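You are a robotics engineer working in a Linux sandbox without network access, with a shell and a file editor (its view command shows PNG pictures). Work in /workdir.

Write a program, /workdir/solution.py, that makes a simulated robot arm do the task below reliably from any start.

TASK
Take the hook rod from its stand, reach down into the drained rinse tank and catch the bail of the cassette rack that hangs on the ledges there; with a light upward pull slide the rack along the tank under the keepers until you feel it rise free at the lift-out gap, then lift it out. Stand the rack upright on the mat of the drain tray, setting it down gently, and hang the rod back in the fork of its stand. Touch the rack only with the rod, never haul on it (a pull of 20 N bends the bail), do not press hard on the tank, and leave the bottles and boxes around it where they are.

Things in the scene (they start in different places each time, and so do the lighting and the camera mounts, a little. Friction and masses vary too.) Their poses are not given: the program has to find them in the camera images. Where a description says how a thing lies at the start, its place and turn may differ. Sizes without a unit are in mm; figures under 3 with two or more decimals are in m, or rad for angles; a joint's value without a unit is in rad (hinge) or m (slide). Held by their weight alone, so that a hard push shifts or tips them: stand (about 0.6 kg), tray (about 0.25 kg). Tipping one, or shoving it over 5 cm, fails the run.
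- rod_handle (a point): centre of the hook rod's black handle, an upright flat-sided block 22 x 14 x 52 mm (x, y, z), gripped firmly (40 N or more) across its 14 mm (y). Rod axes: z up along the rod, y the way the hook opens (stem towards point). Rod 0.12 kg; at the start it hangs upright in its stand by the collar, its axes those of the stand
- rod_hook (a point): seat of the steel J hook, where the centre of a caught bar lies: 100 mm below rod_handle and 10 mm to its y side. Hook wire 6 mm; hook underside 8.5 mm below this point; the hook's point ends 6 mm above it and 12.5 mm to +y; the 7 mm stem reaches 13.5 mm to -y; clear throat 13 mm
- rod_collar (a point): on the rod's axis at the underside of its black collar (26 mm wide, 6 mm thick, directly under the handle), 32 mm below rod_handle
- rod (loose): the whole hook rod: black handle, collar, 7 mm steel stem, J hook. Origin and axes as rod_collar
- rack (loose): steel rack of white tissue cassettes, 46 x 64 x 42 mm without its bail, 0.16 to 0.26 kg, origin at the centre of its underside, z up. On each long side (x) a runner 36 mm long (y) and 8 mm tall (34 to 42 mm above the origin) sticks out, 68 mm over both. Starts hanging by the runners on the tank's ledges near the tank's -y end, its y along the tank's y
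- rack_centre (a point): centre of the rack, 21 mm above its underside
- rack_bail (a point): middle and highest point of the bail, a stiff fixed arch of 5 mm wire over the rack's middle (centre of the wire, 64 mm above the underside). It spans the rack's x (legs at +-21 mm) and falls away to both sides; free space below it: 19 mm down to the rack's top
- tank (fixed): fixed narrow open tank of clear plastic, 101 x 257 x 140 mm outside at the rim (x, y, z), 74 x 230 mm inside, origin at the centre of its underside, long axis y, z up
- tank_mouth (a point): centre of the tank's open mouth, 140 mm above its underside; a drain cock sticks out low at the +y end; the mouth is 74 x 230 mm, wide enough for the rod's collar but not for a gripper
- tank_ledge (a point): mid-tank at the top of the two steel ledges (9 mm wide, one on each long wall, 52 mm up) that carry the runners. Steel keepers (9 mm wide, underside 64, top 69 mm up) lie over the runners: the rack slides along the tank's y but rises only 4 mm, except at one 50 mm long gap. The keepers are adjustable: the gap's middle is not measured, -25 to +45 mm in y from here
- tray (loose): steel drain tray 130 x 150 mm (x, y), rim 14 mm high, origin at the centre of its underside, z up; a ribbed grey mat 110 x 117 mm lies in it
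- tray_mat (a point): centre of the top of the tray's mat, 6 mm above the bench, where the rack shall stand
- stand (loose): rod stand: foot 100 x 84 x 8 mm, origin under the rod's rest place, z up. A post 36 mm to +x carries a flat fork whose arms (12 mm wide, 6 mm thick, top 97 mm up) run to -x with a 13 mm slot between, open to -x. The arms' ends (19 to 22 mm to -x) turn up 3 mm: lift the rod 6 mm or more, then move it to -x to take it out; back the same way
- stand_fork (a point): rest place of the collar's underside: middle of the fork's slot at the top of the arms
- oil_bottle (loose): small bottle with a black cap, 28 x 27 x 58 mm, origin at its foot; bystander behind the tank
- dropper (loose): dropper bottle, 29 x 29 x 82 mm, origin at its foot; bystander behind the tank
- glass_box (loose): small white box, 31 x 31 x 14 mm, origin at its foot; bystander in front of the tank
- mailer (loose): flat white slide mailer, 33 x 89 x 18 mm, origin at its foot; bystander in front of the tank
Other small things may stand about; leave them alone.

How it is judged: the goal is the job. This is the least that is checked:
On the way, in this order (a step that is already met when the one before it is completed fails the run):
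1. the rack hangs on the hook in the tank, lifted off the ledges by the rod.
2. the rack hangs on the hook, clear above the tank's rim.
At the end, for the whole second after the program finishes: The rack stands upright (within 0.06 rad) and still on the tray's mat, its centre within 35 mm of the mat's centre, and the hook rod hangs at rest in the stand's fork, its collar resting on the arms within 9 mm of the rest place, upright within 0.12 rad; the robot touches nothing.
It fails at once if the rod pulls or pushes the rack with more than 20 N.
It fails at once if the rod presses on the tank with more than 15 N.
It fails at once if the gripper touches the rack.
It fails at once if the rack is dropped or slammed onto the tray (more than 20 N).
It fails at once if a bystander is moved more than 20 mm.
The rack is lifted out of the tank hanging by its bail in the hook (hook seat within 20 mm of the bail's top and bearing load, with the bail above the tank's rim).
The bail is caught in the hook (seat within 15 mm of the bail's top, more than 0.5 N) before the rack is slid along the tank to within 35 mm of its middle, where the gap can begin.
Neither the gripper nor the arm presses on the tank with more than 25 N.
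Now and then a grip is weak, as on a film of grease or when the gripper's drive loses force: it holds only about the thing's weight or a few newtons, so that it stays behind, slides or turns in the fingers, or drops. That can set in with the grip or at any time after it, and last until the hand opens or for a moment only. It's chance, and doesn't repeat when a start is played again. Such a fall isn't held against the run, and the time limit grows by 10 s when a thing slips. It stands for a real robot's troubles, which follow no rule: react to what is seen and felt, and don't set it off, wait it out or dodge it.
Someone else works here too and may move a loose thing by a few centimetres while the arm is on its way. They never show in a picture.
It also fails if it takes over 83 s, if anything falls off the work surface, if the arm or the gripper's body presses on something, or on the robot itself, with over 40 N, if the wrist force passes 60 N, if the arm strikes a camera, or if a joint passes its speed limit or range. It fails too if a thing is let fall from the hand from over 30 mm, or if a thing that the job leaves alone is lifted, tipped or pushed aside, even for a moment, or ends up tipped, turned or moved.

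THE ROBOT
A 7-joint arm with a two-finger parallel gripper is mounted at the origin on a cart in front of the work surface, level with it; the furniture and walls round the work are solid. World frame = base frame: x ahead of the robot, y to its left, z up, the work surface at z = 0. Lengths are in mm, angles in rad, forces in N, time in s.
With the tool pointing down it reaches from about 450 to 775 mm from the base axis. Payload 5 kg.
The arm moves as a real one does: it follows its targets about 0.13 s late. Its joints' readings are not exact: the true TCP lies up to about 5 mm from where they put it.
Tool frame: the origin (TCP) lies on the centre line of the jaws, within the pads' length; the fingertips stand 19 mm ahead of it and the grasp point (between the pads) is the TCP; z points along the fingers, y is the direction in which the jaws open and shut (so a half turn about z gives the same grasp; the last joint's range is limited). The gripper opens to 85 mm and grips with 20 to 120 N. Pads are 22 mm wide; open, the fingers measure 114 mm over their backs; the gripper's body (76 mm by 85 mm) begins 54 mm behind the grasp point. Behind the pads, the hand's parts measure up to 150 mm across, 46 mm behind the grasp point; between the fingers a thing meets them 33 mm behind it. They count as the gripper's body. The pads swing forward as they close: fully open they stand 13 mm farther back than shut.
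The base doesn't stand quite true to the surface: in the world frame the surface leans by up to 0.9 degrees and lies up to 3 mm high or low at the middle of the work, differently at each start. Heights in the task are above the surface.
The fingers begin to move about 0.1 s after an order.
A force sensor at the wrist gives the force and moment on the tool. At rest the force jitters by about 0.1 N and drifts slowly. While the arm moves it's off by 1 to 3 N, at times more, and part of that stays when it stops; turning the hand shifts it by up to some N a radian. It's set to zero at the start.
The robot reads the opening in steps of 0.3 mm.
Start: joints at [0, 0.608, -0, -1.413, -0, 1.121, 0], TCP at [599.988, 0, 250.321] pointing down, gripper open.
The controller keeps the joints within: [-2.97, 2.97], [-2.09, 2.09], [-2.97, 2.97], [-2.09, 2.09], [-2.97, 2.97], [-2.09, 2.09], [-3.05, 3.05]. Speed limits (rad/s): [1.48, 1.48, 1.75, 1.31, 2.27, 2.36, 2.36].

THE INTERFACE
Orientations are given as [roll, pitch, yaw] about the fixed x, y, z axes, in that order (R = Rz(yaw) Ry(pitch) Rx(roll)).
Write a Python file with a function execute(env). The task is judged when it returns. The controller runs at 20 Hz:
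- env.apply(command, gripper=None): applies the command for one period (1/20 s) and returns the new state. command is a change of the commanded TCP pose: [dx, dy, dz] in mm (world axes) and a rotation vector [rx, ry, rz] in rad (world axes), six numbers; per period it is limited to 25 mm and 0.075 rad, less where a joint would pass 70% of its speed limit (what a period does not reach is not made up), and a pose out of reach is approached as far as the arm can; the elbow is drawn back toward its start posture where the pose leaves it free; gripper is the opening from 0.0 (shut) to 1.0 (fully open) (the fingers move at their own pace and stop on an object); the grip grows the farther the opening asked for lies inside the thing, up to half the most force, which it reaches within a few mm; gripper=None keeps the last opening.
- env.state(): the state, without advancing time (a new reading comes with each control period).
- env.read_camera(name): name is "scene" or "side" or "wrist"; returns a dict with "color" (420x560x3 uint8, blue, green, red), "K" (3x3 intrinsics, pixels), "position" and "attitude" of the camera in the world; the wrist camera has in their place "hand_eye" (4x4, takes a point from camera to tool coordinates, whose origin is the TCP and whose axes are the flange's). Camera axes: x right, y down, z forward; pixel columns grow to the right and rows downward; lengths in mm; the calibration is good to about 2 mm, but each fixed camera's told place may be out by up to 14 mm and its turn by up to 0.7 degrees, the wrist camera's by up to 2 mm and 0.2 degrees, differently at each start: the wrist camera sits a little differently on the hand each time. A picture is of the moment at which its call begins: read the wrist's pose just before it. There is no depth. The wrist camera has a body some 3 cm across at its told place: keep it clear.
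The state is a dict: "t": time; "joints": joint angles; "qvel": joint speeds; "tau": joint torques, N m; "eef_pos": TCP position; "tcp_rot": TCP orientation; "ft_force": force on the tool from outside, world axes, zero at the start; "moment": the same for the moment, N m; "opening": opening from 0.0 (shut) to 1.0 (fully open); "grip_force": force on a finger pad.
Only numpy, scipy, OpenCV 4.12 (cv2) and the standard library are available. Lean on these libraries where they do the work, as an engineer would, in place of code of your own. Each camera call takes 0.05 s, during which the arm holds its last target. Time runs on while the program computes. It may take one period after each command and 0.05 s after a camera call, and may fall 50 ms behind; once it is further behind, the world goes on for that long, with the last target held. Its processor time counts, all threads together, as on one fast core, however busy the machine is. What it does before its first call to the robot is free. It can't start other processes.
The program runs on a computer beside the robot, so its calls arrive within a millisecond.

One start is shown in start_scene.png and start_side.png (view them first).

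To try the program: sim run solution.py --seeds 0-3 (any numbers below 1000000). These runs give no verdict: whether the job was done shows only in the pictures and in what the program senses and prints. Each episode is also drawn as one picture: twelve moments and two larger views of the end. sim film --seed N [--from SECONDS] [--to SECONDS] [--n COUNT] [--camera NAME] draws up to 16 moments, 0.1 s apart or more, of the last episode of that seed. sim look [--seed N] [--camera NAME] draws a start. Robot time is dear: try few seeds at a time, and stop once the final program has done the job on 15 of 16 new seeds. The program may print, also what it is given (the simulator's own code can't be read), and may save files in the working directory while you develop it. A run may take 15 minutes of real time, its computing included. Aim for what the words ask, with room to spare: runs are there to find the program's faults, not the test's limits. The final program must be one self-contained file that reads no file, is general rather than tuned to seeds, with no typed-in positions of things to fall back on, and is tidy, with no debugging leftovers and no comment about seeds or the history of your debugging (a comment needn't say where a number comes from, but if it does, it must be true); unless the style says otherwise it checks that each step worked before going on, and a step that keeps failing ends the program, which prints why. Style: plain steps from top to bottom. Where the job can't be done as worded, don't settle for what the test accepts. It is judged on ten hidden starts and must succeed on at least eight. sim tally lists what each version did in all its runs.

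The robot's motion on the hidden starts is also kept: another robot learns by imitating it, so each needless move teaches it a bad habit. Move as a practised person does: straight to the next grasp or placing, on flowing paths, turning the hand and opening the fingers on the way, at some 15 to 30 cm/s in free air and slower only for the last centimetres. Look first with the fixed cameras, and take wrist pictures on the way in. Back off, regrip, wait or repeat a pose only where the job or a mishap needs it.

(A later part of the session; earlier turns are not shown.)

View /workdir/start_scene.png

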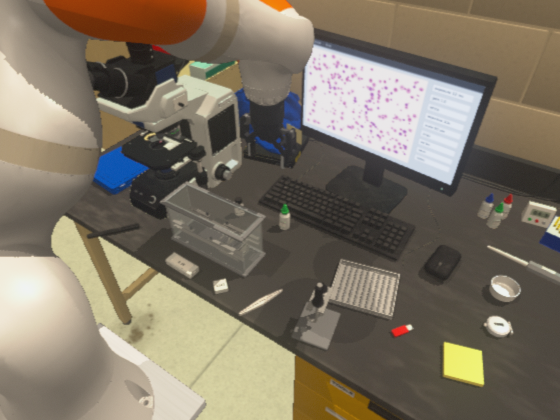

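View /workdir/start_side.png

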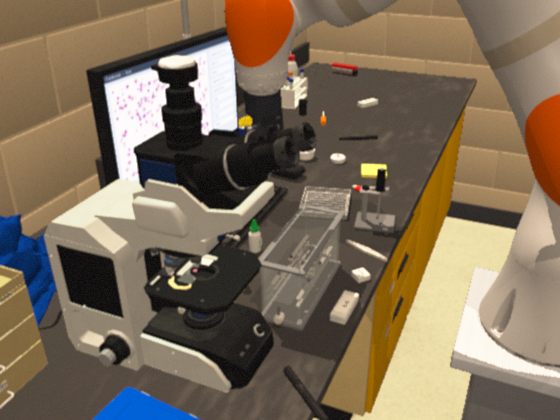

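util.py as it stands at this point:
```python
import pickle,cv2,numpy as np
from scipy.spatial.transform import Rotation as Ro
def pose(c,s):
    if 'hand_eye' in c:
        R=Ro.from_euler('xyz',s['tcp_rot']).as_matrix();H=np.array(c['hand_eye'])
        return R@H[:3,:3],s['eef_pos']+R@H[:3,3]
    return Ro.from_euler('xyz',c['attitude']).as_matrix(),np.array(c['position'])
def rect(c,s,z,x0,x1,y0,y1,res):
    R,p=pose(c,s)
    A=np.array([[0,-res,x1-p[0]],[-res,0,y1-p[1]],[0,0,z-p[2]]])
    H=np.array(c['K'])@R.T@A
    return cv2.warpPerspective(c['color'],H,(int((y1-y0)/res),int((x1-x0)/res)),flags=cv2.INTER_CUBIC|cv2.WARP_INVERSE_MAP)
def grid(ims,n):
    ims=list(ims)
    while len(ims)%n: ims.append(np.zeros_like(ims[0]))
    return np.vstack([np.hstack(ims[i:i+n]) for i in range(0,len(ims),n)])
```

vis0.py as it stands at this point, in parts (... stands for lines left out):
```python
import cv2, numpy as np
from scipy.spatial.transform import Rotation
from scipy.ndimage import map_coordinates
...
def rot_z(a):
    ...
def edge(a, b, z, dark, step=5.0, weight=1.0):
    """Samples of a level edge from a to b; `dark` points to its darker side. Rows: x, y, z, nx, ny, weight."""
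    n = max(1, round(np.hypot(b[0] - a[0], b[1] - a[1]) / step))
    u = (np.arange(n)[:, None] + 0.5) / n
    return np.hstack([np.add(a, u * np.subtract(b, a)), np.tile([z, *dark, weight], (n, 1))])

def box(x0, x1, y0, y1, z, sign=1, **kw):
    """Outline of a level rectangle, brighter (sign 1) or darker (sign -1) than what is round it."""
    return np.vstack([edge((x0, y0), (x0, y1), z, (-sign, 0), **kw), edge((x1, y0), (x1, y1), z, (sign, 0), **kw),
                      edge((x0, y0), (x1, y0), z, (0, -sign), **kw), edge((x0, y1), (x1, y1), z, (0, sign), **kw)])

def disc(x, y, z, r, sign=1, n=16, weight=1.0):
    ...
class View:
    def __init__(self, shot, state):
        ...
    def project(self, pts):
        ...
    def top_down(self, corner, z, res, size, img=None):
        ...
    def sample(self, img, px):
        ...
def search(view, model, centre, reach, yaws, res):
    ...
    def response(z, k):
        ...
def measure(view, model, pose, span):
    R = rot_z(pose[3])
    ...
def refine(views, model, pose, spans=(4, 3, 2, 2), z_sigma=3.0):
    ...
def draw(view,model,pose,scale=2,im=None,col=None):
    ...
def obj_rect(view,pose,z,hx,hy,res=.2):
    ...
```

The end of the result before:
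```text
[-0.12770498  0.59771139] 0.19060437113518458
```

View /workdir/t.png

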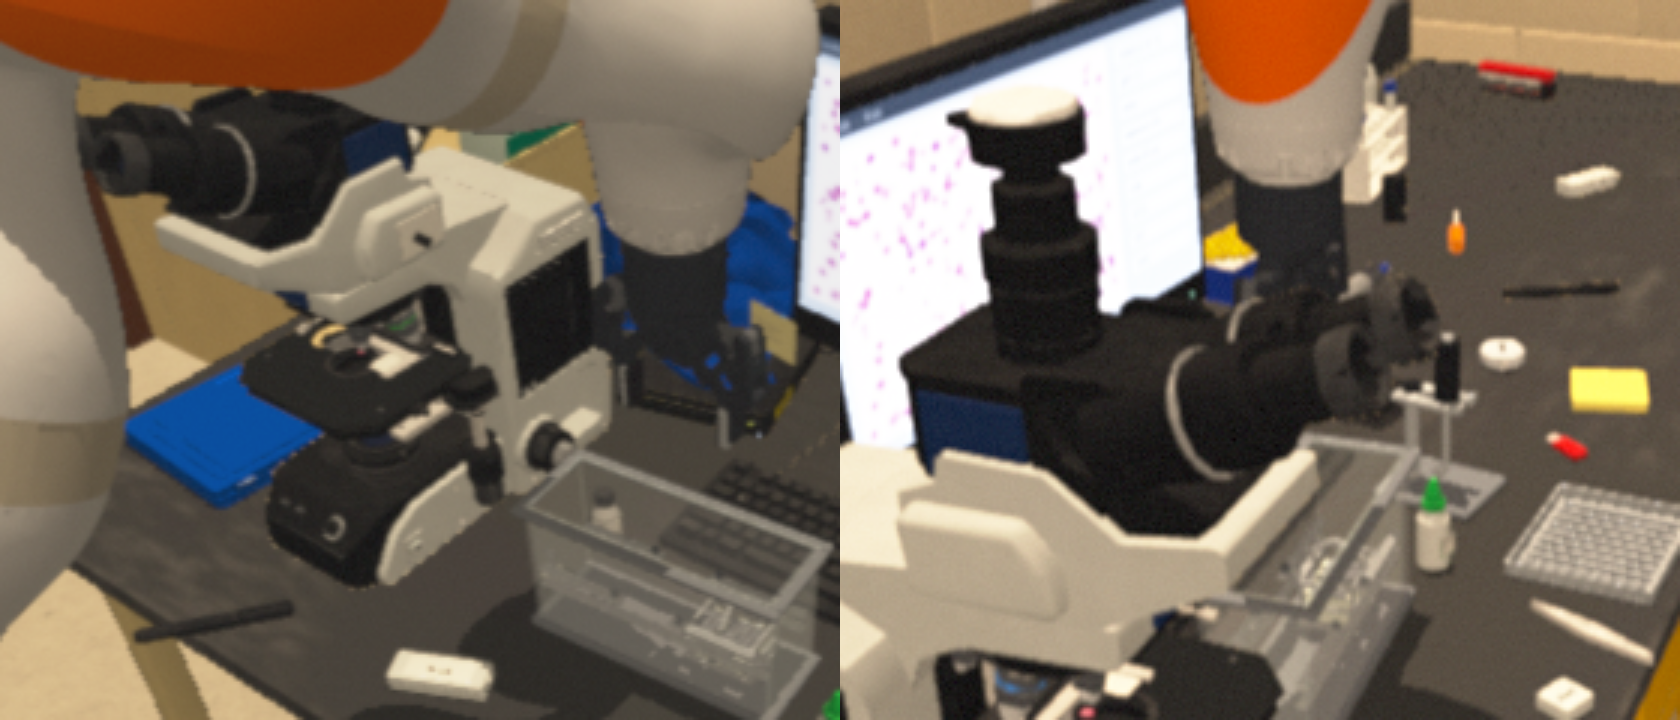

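```bash
cd /workdir; cat > solution.py <<'E'
"""Lift the cassette rack out of the rinse tank with the hook rod, stand it on the tray and hang the rod back.

Units are mm, rad, N and s. A pose is [x, y, z, yaw]; the hand always points down.
"""
from collections import deque

import cv2
import numpy as np
from scipy.spatial.transform import Rotation

cv2.setNumThreads(1)

DT = 0.05
FAST, CARRY, NEAR, FINE = 260.0, 200.0, 110.0, 45.0     # speeds
OPEN, SHUT = 0.55, 0.0

# Heights along the rod, from the underside of its collar.
GRIP_Z, CAP_Z, SEAT_Z = 33.0, 61.0, -68.0
SEAT_Y = 10.0
# Heights above the bench.
FORK_Z, RIM_Z, BAIL_IN_TANK_Z, BAIL_ON_MAT_Z = 97.0, 140.0, 82.0, 70.0
RACK_DROP = 64.0        # from the bail's top to the rack's underside
UNDER_BAIL = 12.0       # with the seat this far below the bail, the hook's point passes under it
BESIDE_BAIL = 19.0      # with the seat this far to -y, the hook's point passes beside it
PLAY = 4.0              # between the runners and the keepers
PULL = 4.5              # on the keepers while sliding
STIFFNESS = 20.0        # N/mm, of the arm when it pulls the rack against the keepers


class Failed(Exception):
    """A step did not work."""


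# ---------------------------------------------------------------- shapes

def rot_z(a):
    c, s = np.cos(a), np.sin(a)
    return np.array([[c, -s, 0], [s, c, 0], [0, 0, 1.0]])


def edge(a, b, z, dark, step, weight=1.0):
    """Samples of a level edge from a to b; `dark` points to its darker side. Rows: x, y, z, nx, ny, weight."""
    n = max(1, round(np.hypot(b[0] - a[0], b[1] - a[1]) / step))
    u = (np.arange(n)[:, None] + 0.5) / n
    return np.hstack([np.add(a, u * np.subtract(b, a)), np.tile([z, *dark, weight], (n, 1))])


def box(x0, x1, y0, y1, z, step, sign=1, weight=1.0):
    """Outline of a level rectangle, brighter (sign 1) or darker (sign -1) than what is round it."""
    sides = [((x0, y0), (x0, y1), (-sign, 0)), ((x1, y0), (x1, y1), (sign, 0)),
             ((x0, y0), (x1, y0), (0, -sign)), ((x0, y1), (x1, y1), (0, sign))]
    return np.vstack([edge(a, b, z, dark, step, weight) for a, b, dark in sides])


def disc(x, z, radius, n, sign=1, arc=np.pi):
    """Outline of a level disc on the x axis, or the part of it within `arc` of +x."""
    a = ((np.arange(n) + 0.5) / n * 2 - 1) * arc
    c, s = np.cos(a), np.sin(a)
    return np.column_stack([x + radius * c, radius * s, np.full(n, z), sign * c, sign * s, np.ones(n)])


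STAND = np.vstack([box(-45, 55, -42, 42, 5, 7),                                     # foot
                   edge((-19, 18.5), (49, 18.5), 96, (0, 1), 4),                    # fork
                   edge((-19, -18.5), (49, -18.5), 96, (0, -1), 4),
                   edge((49, -18.5), (49, 18.5), 96, (1, 0), 4),
                   edge((23.3, -5), (23.3, 5), 96, (-1, 0), 3),
                   disc(36, 101, 10, 20, -1)])                                      # black knob on the post
STAND_WITH_ROD = np.vstack([STAND, disc(0, FORK_Z + CAP_Z, 5.5, 16)])
TANK = np.vstack([box(-50.5, 50.5, -128.5, 128.5, RIM_Z, 10), box(-38, 38, -116, 116, RIM_Z, 14, -1, 0.2)])
TRAY = np.vstack([box(-65, 65, -75, 75, 13, 8)]
                 + [edge((-50, y + 2.8 * s), (50, y + 2.8 * s), 6, (0, -s), 25)     # ribs of the mat
                    for y in range(-56, 57, 14) for s in (-1, 1)])
RACK = np.vstack([box(-23, 23, -32, 32, 42, 3), box(-20.5, 20.5, -29.5, 29.5, 42, 4, -1)])
ROD = np.vstack([disc(0, CAP_Z, 5.5, 16), disc(0, 1, 13, 10, -1, 0.9)])             # bright cap, black collar


# ---------------------------------------------------------------- seeing

class View:
    """A picture and the place of the camera that took it."""

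    def __init__(self, shot, state):
        self.K = np.array(shot["K"])
        self.tcp = np.array(state["eef_pos"])
        self.tool = Rotation.from_euler("xyz", state["tcp_rot"]).as_matrix()
        if "hand_eye" in shot:
            eye = np.array(shot["hand_eye"])
            self.R, self.p = self.tool @ eye[:3, :3], self.tcp + self.tool @ eye[:3, 3]
        else:
            self.R, self.p = Rotation.from_euler("xyz", shot["attitude"]).as_matrix(), np.array(shot["position"])
        self.gray = cv2.cvtColor(shot["color"], cv2.COLOR_BGR2GRAY).astype(np.float32)
        self.log = np.log(self.gray + 15)       # edges keep their strength in shadow

    def project(self, points):
        q = (points - self.p) @ (self.K @ self.R.T).T
        return q[..., :2] / q[..., 2:]

    def inside(self, px):
        return ((px > 3) & (px < np.array(self.gray.shape[::-1]) - 4)).all(-1)

    @staticmethod
    def sample(image, px):
        return cv2.remap(image, px.astype(np.float32), None, cv2.INTER_LINEAR, borderMode=cv2.BORDER_REPLICATE)

    def contrast(self, points, normals):
        """For each row of edge samples, how well the picture darkens along their normals (0 to 1)."""
        px = self.project(points)
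        n = self.project(points + normals) - px
        n /= np.linalg.norm(n, axis=-1, keepdims=True)
        drop = self.sample(self.log, px - 0.8 * n) - self.sample(self.log, px + 0.8 * n)
        return np.mean(drop / (abs(drop) + 0.12), axis=1)

    def search(self, model, centre, reach, yaws, res):
        """The pose within `reach` of `centre` at which the most of the model's edges show, and their share."""
        bins = 24
        nx, ny = (2 * int(r / res) + 1 for r in reach)
        pad = int(np.hypot(model[:, 0], model[:, 1]).max() / res) + 2
        first = np.array(centre[:2]) - res * np.array([nx // 2, ny // 2])
        slopes, maps = {}, {}
        for z in np.unique(model[:, 2]):
            plane = np.column_stack([[res, 0, 0], [0, res, 0], [*(first - pad * res), centre[2] + z] - self.p])
            flat = cv2.warpPerspective(self.log, self.K @ self.R.T @ plane, (nx + 2 * pad, ny + 2 * pad),
                                       flags=cv2.INTER_LINEAR | cv2.WARP_INVERSE_MAP, borderMode=cv2.BORDER_REPLICATE)
            gx, gy = cv2.Sobel(flat, -1, 1, 0, scale=1 / 8), cv2.Sobel(flat, -1, 0, 1, scale=1 / 8)
            size = cv2.magnitude(gx, gy) + 0.03
            slopes[z] = gx / size, gy / size
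        best, best_pose = -1, None
        for yaw in yaws:
            cells = np.rint(model[:, :2] @ rot_z(yaw)[:2, :2].T / res).astype(int) + pad
            ways = np.rint((np.arctan2(model[:, 4], model[:, 3]) + yaw) * bins / (2 * np.pi)).astype(int) % bins
            total = np.zeros((ny, nx), np.float32)
            for (i, j), z, k in zip(cells.tolist(), model[:, 2].tolist(), ways.tolist()):
                if (z, k) not in maps:
                    a = k * 2 * np.pi / bins
                    maps[z, k] = np.maximum(cv2.addWeighted(slopes[z][0], -np.cos(a), slopes[z][1], -np.sin(a), 0), 0) ** 2
                total += maps[z, k][j:j + ny, i:i + nx]
            _, top, _, where = cv2.minMaxLoc(total)
            if top > best:
                best, best_pose = top, np.array([*(first + res * np.array(where)), centre[2], yaw])
        return best_pose, best / len(model)

    def edge_offsets(self, model, pose, span):
        """Pixels from each model edge to the picture's edge, their slopes against the pose, and their weights."""
        R = rot_z(pose[3])
        points, normals = model[:, :3] @ R.T + pose[:3], model[:, 3:5] @ R[:, :2].T
        px = self.project(points)
        along = self.project(points + np.cross([0, 0, 1], normals)) - px
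        along /= np.linalg.norm(along, axis=1, keepdims=True)
        n = along[:, ::-1] * [1, -1]
        n *= np.sign(np.sum(n * (self.project(points + normals) - px), 1))[:, None]
        steps = np.arange(-span - 1, span + 1.01, 0.5)
        line = px[:, None] + steps[:, None] * n[:, None]
        profile = sum(self.sample(self.gray, line + k * along[:, None]) for k in (-1, 0, 1)) / 3
        drop = profile[:, :-2] - profile[:, 2:]
        peak = (drop[:, 1:-1] >= drop[:, :-2]) & (drop[:, 1:-1] > drop[:, 2:])
        merit = peak * np.minimum(drop[:, 1:-1] / (profile[:, 2:-2] + 15), 0.12) / (1 + (steps[2:-2] / span) ** 2)
        rows, k = np.arange(len(px)), merit.argmax(1)
        a, b, c = drop[rows, k], drop[rows, k + 1], drop[rows, k + 2]
        offsets = steps[k + 2] + 0.25 * (a - c) / np.minimum(a - 2 * b + c, -1e-6)
        found = self.inside(px) & (merit[rows, k] > 0.02)
        turn = np.cross([0, 0, 1], points - pose[:3]) / 100
        slopes = np.column_stack([np.sum(n * (self.project(points + d) - px), 1) for d in (*np.eye(3), turn)])
        return np.where(found, offsets, 0), slopes, found * model[:, 5]


def fit(views, model, pose, z_spread):
    """Robust least-squares fit of the model's edges; gives the pose and the share of them that match."""
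    pose, z0 = pose.copy(), pose[2]
    prior = np.diag([0.01, 0.01, 4 / z_spread ** 2, 0.01])
    for span in (4, 3, 2, 2):
        r, J, w = map(np.concatenate, zip(*(view.edge_offsets(model, pose, span) for view in views)))
        step = np.zeros(4)
        for _ in range(5):
            trust = w / (1 + (3 * (r - J @ step) / span) ** 2) ** 2
            step = np.linalg.solve(J.T @ (J * trust[:, None]) + prior, J.T @ (trust * r) + prior[2] * (z0 - pose[2]))
        pose += step * [1, 1, 1, 0.01]
    return pose, np.mean((w > 0) & (abs(r - J @ step) < 1))


class Thing:
    """A thing that stands on the bench: found by the scene camera, then followed by the wrist camera."""

    def __init__(self, name, model, scene):
        self.name, self.model, self.views = name, model, []
        pose, score = scene.search(model, (540, -80, 0), (230, 400), np.arange(-0.8, 0.81, 0.05), 3)
        if score < 0.25:
            raise Failed(f"cannot find the {name}")
        self.pose, _ = fit([scene], model, pose, 0.3)

    def at(self, x, y, z):
        """The pose of a point given in the thing's own axes."""
        return self.pose + [*rot_z(self.pose[3]) @ [x, y, z], 0]

    def follow(self, view):
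        if view.inside(view.project(self.model[:, :3] @ rot_z(self.pose[3]).T + self.pose[:3])).mean() < 0.65:
            return
        pose, _ = view.search(self.model, self.pose, (56, 56), self.pose[3] + np.arange(-0.24, 0.25, 0.04), 2)
        pose, share = fit([view], self.model, pose, 3)
        print('  see', self.name, np.round(pose, 3), round(_, 2), round(share, 2), view.tcp.round())  #D
        if share < 0.45:
            return
        moved = np.linalg.norm(pose[:2] - self.pose[:2]) > 3 or abs(pose[3] - self.pose[3]) > 0.03
        self.views = [view] if moved else self.views[-2:] + [view]
        self.pose = pose if moved else fit(self.views, self.model, pose, 3)[0]


class Rack:
    """The rack's place along the tank."""

    PLACES = np.arange(-85, -30, 0.5)

    def __init__(self, tank):
        self.tank, self.votes, self.y = tank, [], self.PLACES.mean()

    def follow(self, view):
        self.tank.follow(view)
        if view not in self.tank.views:
            return
        R = rot_z(self.tank.pose[3])
        points = RACK[:, :3] @ R.T + self.tank.at(0, 0, BAIL_IN_TANK_Z - RACK_DROP)[:3]
        points = points + self.PLACES[:, None, None] * R[:, 1]
        votes = np.max([view.contrast(points + x * R[:, 0], RACK[:, 3:5] @ R[:, :2].T) for x in (-2, -1, 0, 1, 2)], 0)
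        self.votes = self.votes[-2:] + [votes]
        self.y = self.PLACES[np.sum(self.votes, 0).argmax()]
        print('  rack', self.PLACES[votes.argmax()], votes.max().round(2), votes[abs(self.PLACES - self.y) > 3].max().round(2))  #D


def see_rod(view):
    """How the rod lies in the hand: its slide down the fingers, its offset along the tool's x, and the match."""
    slide, shift = (a.ravel() for a in np.meshgrid(np.arange(-3, 3.1, 0.5), np.arange(-5, 5.1, 0.25)))
    return 0


# ---------------------------------------------------------------- moving

class Arm:
    """Moves the hand. A leading point runs along straight legs and the hand follows its smoothed trail."""

    SMOOTHING = np.array([1, 2, 2, 2, 2, 2, 2, 2, 2, 1]) / 18     # about as long as one swing of the hanging rack

    def __init__(self, env):
        self.env, self.state = env, env.state()
        self.sent = self.pose
        self.forces = deque([np.array(self.state["ft_force"])], maxlen=8)
        self.grip, self.next_look = None, 0.0
        self.hold(self.sent)

    @property
    def pose(self):
        return np.array([*self.state["eef_pos"], self.state["tcp_rot"][2]])

    def load(self, periods=1):
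        """The downward force on the hand."""
        return -np.mean(list(self.forces)[-periods:], axis=0)[2]

    def send(self, pose):
        change = pose - self.sent
        self.state = self.env.apply([*change[:3], 0, 0, change[3]], self.grip)
        self.sent = pose.copy()
        self.forces.append(np.array(self.state["ft_force"]))

    def hold(self, pose):
        self.trail = deque([pose.copy()] * len(self.SMOOTHING), maxlen=len(self.SMOOTHING))

    def put(self, pose):
        """One period without smoothing, for moves that are steered by feel."""
        self.hold(pose)
        self.send(pose)

    def look(self, camera="wrist"):
        state = self.env.state()
        return View(self.env.read_camera(camera), state)

    def lead(self, goal, speed):
        gap = goal - self.trail[-1]
        length = max(np.linalg.norm(gap[:3]), 300 * abs(gap[3]), 1e-9)
        self.trail.append(self.trail[-1] + gap * min(1, speed * DT / length))
        return self.SMOOTHING @ self.trail, length <= speed * DT

    def go(self, goal, speed, within=None, watch=None, until=None):
        """Head for `goal` (a pose, or a function that gives it), passing wrist pictures to `watch` on the way.

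        Returns while still moving, so that the next leg blends in, or else once the hand is `within` so many mm.
        Stops short and returns True if `until()` comes true.
        """
        deadline = self.state["t"] + 8
        while self.state["t"] < deadline:
            target = goal() if callable(goal) else goal
            pose, there = self.lead(target, speed)
            if watch and self.state["t"] >= self.next_look:
                later, there = self.lead(target, speed)     # the picture takes a period of its own
                self.send((pose + later) / 2)
                watch(self.look())
                self.next_look = self.state["t"] + 0.29
                there = there and np.linalg.norm((goal() if callable(goal) else goal)[:3] - target[:3]) < 2
            else:
                self.send(pose)
            if until and until():
                self.put(self.pose)
                return True
            if np.linalg.norm(self.forces[-1]) > 13:
                self.put(self.pose)
                raise Failed("the hand met something")
            if there and (within is None or np.linalg.norm(self.pose[:3] - target[:3]) < within):
                return False
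        raise Failed("the hand does not reach its goal")

    def wait(self, seconds):
        for _ in range(round(seconds / DT)):
            self.send(self.lead(self.trail[-1], FINE)[0])


def up(dz):
    return np.array([0, 0, dz, 0.0])


# ---------------------------------------------------------------- the job

def execute(env):
    arm = Arm(env)
    scene = arm.look("scene")
    stand, tank, tray = Thing("stand", STAND_WITH_ROD, scene), Thing("tank", TANK, scene), Thing("tray", TRAY, scene)
    rack = Rack(tank)
    def say(*a): print(round(arm.state["t"], 2), *a, arm.pose.round(2), arm.forces[-1].round(1), round(arm.state["grip_force"]))  #D
    G = FORK_Z + GRIP_Z
    S = GRIP_Z - SEAT_Z

    arm.grip = OPEN
    arm.go(lambda: stand.at(0, 0, G + 75), FAST, watch=stand.follow)
    arm.go(lambda: stand.at(0, 0, G + 25), NEAR, watch=stand.follow)
    arm.go(lambda: stand.at(0, 0, G), NEAR, within=3, watch=stand.follow)
    arm.grip = SHUT
    arm.wait(0.45)
    say("gripped"); arm.look()
    arm.go(stand.at(0, 0, G + 9), FINE, within=5)
    say("lifted"); arm.look()
    arm.go(stand.at(-40, 0, G + 12), NEAR)
    arm.go(stand.at(-48, 0, G + 50), NEAR)
    arm.go(stand.at(-48, 0, RIM_Z + S + 20), FAST)
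    beside = lambda z: tank.at(0, rack.y - BESIDE_BAIL - SEAT_Y, z + S)
    arm.go(lambda: beside(RIM_Z + 40), FAST, watch=rack.follow)
    arm.go(lambda: beside(RIM_Z + 10), NEAR, watch=rack.follow)
    arm.go(lambda: beside(BAIL_IN_TANK_Z + 10), NEAR, watch=rack.follow)
    arm.go(beside(BAIL_IN_TANK_Z - UNDER_BAIL), FINE, within=5)
    say("beside", rack.y)
    under = lambda z: tank.at(0, rack.y - SEAT_Y, z + S)
    arm.go(under(BAIL_IN_TANK_Z - UNDER_BAIL), FINE, within=7)
    arm.go(under(BAIL_IN_TANK_Z - 3), FINE, within=2)
    empty = arm.load(6)
    if not arm.go(under(BAIL_IN_TANK_Z + 4), 6, until=lambda: arm.load(2) > empty + 1):
        raise Failed("missed")
    say("caught", arm.pose[2] - under(BAIL_IN_TANK_Z)[2])
    z0 = arm.pose[2]
    pose = arm.sent.copy()
    while pose[2] < z0 + 1.8:
        pose[2] += 0.3
        arm.put(pose)
    hanging = arm.load(6)
    say("weight", hanging - empty)
    while arm.load() < hanging + 1.5:
        pose[2] += 0.1
        arm.put(pose)
        if pose[2] > z0 + 8: raise Failed("no keeper")
    say("keeper", arm.pose[2] - z0)
    pose[2] = arm.pose[2] + 0.1
    along = np.array([*rot_z(tank.pose[3])[:, 1], 0])
    place = lambda p: (p - tank.pose) @ along + SEAT_Y
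    v = 0
    touch = arm.pose
    while True:
        press = arm.load() - hanging
        if press > 0.35 * PULL:
            touch = arm.pose
            pose[2] += 0.2 * (PULL - press) / STIFFNESS
        elif pose[2] < touch[2] + 2:
            pose[2] += 0.1
        left = place(touch) + 21 - place(pose)
        if left < 0.2:
            break
        if place(pose) > 60: raise Failed("no gap")
        v = min(v + 5, 30, 2 + left * 8)
        pose += along * v * DT
        arm.put(pose)
    say("gap", place(touch), place(pose))
    if arm.go(pose + up(8), 12, until=lambda: arm.load() > hanging + 4):
        raise Failed("blocked")
    arm.go(pose + up(25), FINE)
    clear = RIM_Z + RACK_DROP + S
    top = tank.at(0, place(pose) - SEAT_Y, clear + 30)
    arm.go(top, NEAR)
    say("out")
    over = lambda z: tray.at(0, -SEAT_Y, z + S)
    arm.go(lambda: over(RIM_Z + RACK_DROP + 10), CARRY, watch=tray.follow)
    arm.go(lambda: over(BAIL_ON_MAT_Z + 50), CARRY, watch=tray.follow)
    arm.go(over(BAIL_ON_MAT_Z + 9), NEAR, within=12)
    arm.go(over(BAIL_ON_MAT_Z + 3), 20)
    w = hanging - empty
    hanging = arm.load(6)
    if not arm.go(over(BAIL_ON_MAT_Z - 10), 20, until=lambda: arm.load(2) < hanging - 0.6 * w):
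        raise Failed("no mat")
    say("down", arm.pose[2] - over(BAIL_ON_MAT_Z)[2])
    low = arm.pose + up(1.5 - UNDER_BAIL)
    arm.go(low, FINE, within=5)
    back = low - (BESIDE_BAIL + 1) * np.array([*rot_z(low[3])[:, 1], 0])
    arm.go(back, FINE, within=6)
    arm.go(back + up(35), NEAR)
    say("free"); arm.look()
    stand.model, stand.views = STAND, []
    arm.go(back + up(85), FAST, watch=stand.follow)
    arm.go(lambda: stand.at(-60, 0, G + 115), CARRY, watch=stand.follow)
    arm.go(lambda: stand.at(-50, 0, G + 14), CARRY, within=30, watch=stand.follow)
    arm.go(lambda: stand.at(0, 0, G + 10), NEAR, within=8)
    arm.go(stand.at(0, 0, G + 3), FINE, within=2.5)
    empty = arm.load(4)
    if not arm.go(stand.at(0, 0, G - 4), 6, until=lambda: arm.load() < empty - 1.5):
        raise Failed("no fork")
    say("rest", arm.pose[2] - stand.at(0, 0, G)[2])
    arm.grip = OPEN
    arm.wait(0.3)
    arm.go(stand.at(0, 0, G + 65), NEAR, within=3)
    say("end"); arm.look()
E
cat > rec.py <<'E'

import pickle as _pk, time as _tm, traceback as _tb
_execute = execute
class _Rec:
    def __init__(s, env): s.env=env; s.log=[]; s.pics=[]; s.last=env.state(); s.cmd=np.array([*s.last['eef_pos'],0.])
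    def state(s): s.last=s.env.state(); return s.last
    def apply(s,c,g=None):
        st=s.env.apply(c,g); s.cmd=s.cmd+[c[0],c[1],c[2],c[5]]; s.log.append(dict(st,cmd=s.cmd,g=g)); return st
    def read_camera(s,n):
        c=s.env.read_camera(n); s.pics.append((c,s.last)); return c
def execute(env):
    np.set_printoptions(suppress=True,linewidth=200)
    r=_Rec(env)
    try: _execute(r)
    except Exception: print(_tb.format_exc()[-500:])
    _pk.dump((r.log,r.pics),open('d/last_%d.pkl'%_tm.time_ns(),'wb'))
E
cat > dev.sh <<'E'
cat ${SRC:-solution.py} rec.py > _dev.py
for s in "$@"; do sim run _dev.py --seeds $s | grep -v '^1 run'; mv d/last_* d/r$s.pkl; done
E
time sh dev.sh 1
```

```text
seed 1: ran (27.37 s, 0.12 s of it while the program computed)
  peaks (forces smoothed over 0.04 s; joint_speed as a share of its limit): {'wrist_N': 9.38, 'joint_speed': 0.5}
  printed:
      see stand [ 591.41  -302.644    0.371   -0.136] 0.68 0.81 [ 597. -104.  235.]
      see stand [ 591.253 -302.087    0.009   -0.135] 0.63 0.86 [ 595. -194.  221.]
      see stand [ 591.375 -301.144    0.336   -0.138] 0.69 0.95 [ 592. -276.  207.]
      see stand [ 591.685 -301.041    1.399   -0.139] 0.68 0.9 [ 592. -301.  178.]
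      see stand [ 591.869 -301.049    2.081   -0.136] 0.67 0.89 [ 592. -301.  143.]
    2.98 gripped [ 591.77 -301.09  131.72   -0.14] [-0.4  0.4  1.9] 59
    3.48 lifted [ 591.67 -301.03  136.2    -0.14] [ 0.3  0.3 -1.1] 59
      see tank [587.239   8.219  -0.967   0.078] 0.5 0.72 [ 589. -112.  276.]
      rack -61.0 0.35 0.2
      see tank [587.556   8.393   0.124   0.081] 0.55 0.73 [595. -84. 255.]
      rack -61.5 0.37 0.16
    7.17 beside -61.5 [594.57 -81.91 175.94   0.08] [-0.2  0.5 -1.6] 58
    9.53 caught 1.4132238167463242 [593.07 -62.98 184.39   0.08] [ 0.   0.2 -3.2] 58
    9.88 weight 2.210863021499655 [593.   -62.97 185.41   0.08] [-0.2  0.3 -3.5] 58
    11.22 keeper 4.145284636559609 [592.98 -62.97 188.54   0.08] [ 0.6  0.1 -6. ] 58
    13.72 gap -14.84238678733908 6.06387399327714 [587.82   3.26 190.17   0.08] [ 0.   0.7 -4.1] 59
    15.93 out [587.85   4.38 298.64   0.08] [ 0.3  0.6 -3.4] 59
      see tray [ 429.751 -255.64    -0.694   -0.021] 0.56 0.8 [588.   4. 304.]
      see tray [ 428.919 -256.199   -2.293   -0.02 ] 0.56 0.87 [578. -12. 330.]
      see tray [ 428.838 -256.195   -3.53    -0.02 ] 0.56 0.82 [547. -66. 329.]
      see tray [ 429.983 -255.219   -2.034   -0.024] 0.55 0.74 [ 512. -126.  324.]
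      see tray [ 425.636 -254.651    1.711   -0.024] 0.48 0.8 [ 476. -186.  319.]
      see tray [ 426.212 -254.765    3.036   -0.022] 0.44 0.68 [ 442. -243.  314.]
    19.68 down -4.0798021293585975 [ 425.96 -264.41  172.05   -0.02] [-0.6  0.  -1.7] 59
    21.23 free [ 425.4  -284.26  168.64   -0.02] [-0.2 -0.1 -2.4] 59
      see stand [ 592.041 -301.013    0.475   -0.136] 0.7 0.93 [ 523. -292.  238.]
      see stand [ 592.074 -300.872   -0.38    -0.136] 0.7 0.93 [ 538. -294.  186.]
    24.68 rest 2.035735027559241 [ 592.16 -300.97  131.64   -0.14] [-1.8  1.4 10.9] 61
    26.02 end [ 592.14 -300.97  192.92   -0.14] [ 0.3 -0.2  0.2] 0
seed 1 drawn, picture: /workdir/pics/film_21_1.png

real	0m37.029s
user	0m0.044s
sys	0m0.003s
```

View /workdir/pics/film_21_1.png

```bash
cd /workdir; cat > plot.py <<'E'
import sys,pickle,numpy as np,cv2
def plot(seed,t0=0,t1=99,W=1800,H=150):
    log,pics=pickle.load(open(f'd/r{seed}.pkl','rb'))
    log=[l for l in log if t0<=l['t']<=t1];t=np.array([l['t'] for l in log]);P=np.array([l['eef_pos'] for l in log])
    F=np.array([l['ft_force'] for l in log]);M=np.array([l['moment'] for l in log])
    v=np.linalg.norm(np.gradient(P,t,axis=0),axis=1)
    rows=[('z',P[:,2:]),('speed',v[:,None]),('Fz',F[:,2:]),('Fxy',F[:,:2]),('M',M),('grip',np.array([[l['grip_force'],l['opening']*85] for l in log]))]
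    out=[]
    for n,Y in rows:
        im=np.full((H,W,3),255,np.uint8);lo,hi=Y.min(),Y.max()+1e-6
        X=lambda t_:(t_-t[0])/(t[-1]-t[0])*(W-1)
        for k in range(int(t[0])+1,int(t[-1])+1): cv2.line(im,(int(X(k)),0),(int(X(k)),H),(225,225,225));cv2.putText(im,str(k),(int(X(k)),H-3),0,.35,(90,90,90))
        if lo<0<hi: y=int((hi)/(hi-lo)*(H-10)+5);cv2.line(im,(0,y),(W,y),(200,200,200))
        for j in range(Y.shape[1]): cv2.polylines(im,[np.c_[X(t),(hi-Y[:,j])/(hi-lo)*(H-10)+5].astype(np.int32)],False,[(0,0,200),(0,150,0),(200,0,0)][j],1,cv2.LINE_AA)
        cv2.putText(im,f'{seed} {n} {lo:.2f}..{hi:.2f}',(3,14),0,.5,(0,0,0));im[-1]=0;out.append(im)
    return np.vstack(out)
def pics(seed,t0=0,t1=99,n=6):
    from util import grid
    _,p=pickle.load(open(f'd/r{seed}.pkl','rb'));o=[]
    for c,s in p:
        if t0<=s['t']<=t1 and 'hand_eye' in c:
            im=c['color'][40:390,110:450].copy();cv2.putText(im,f"{s['t']:.2f}",(3,14),0,.5,(0,255,255));o.append(im)
    return grid(o,n)
if __name__=='__main__':
    a=[float(x) for x in sys.argv[2:]];cv2.imwrite('t.png',plot(sys.argv[1],*a));cv2.imwrite('t2.png',pics(sys.argv[1],*a))
E
python3 plot.py 1
```

View /workdir/t.png

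View /workdir/t2.png

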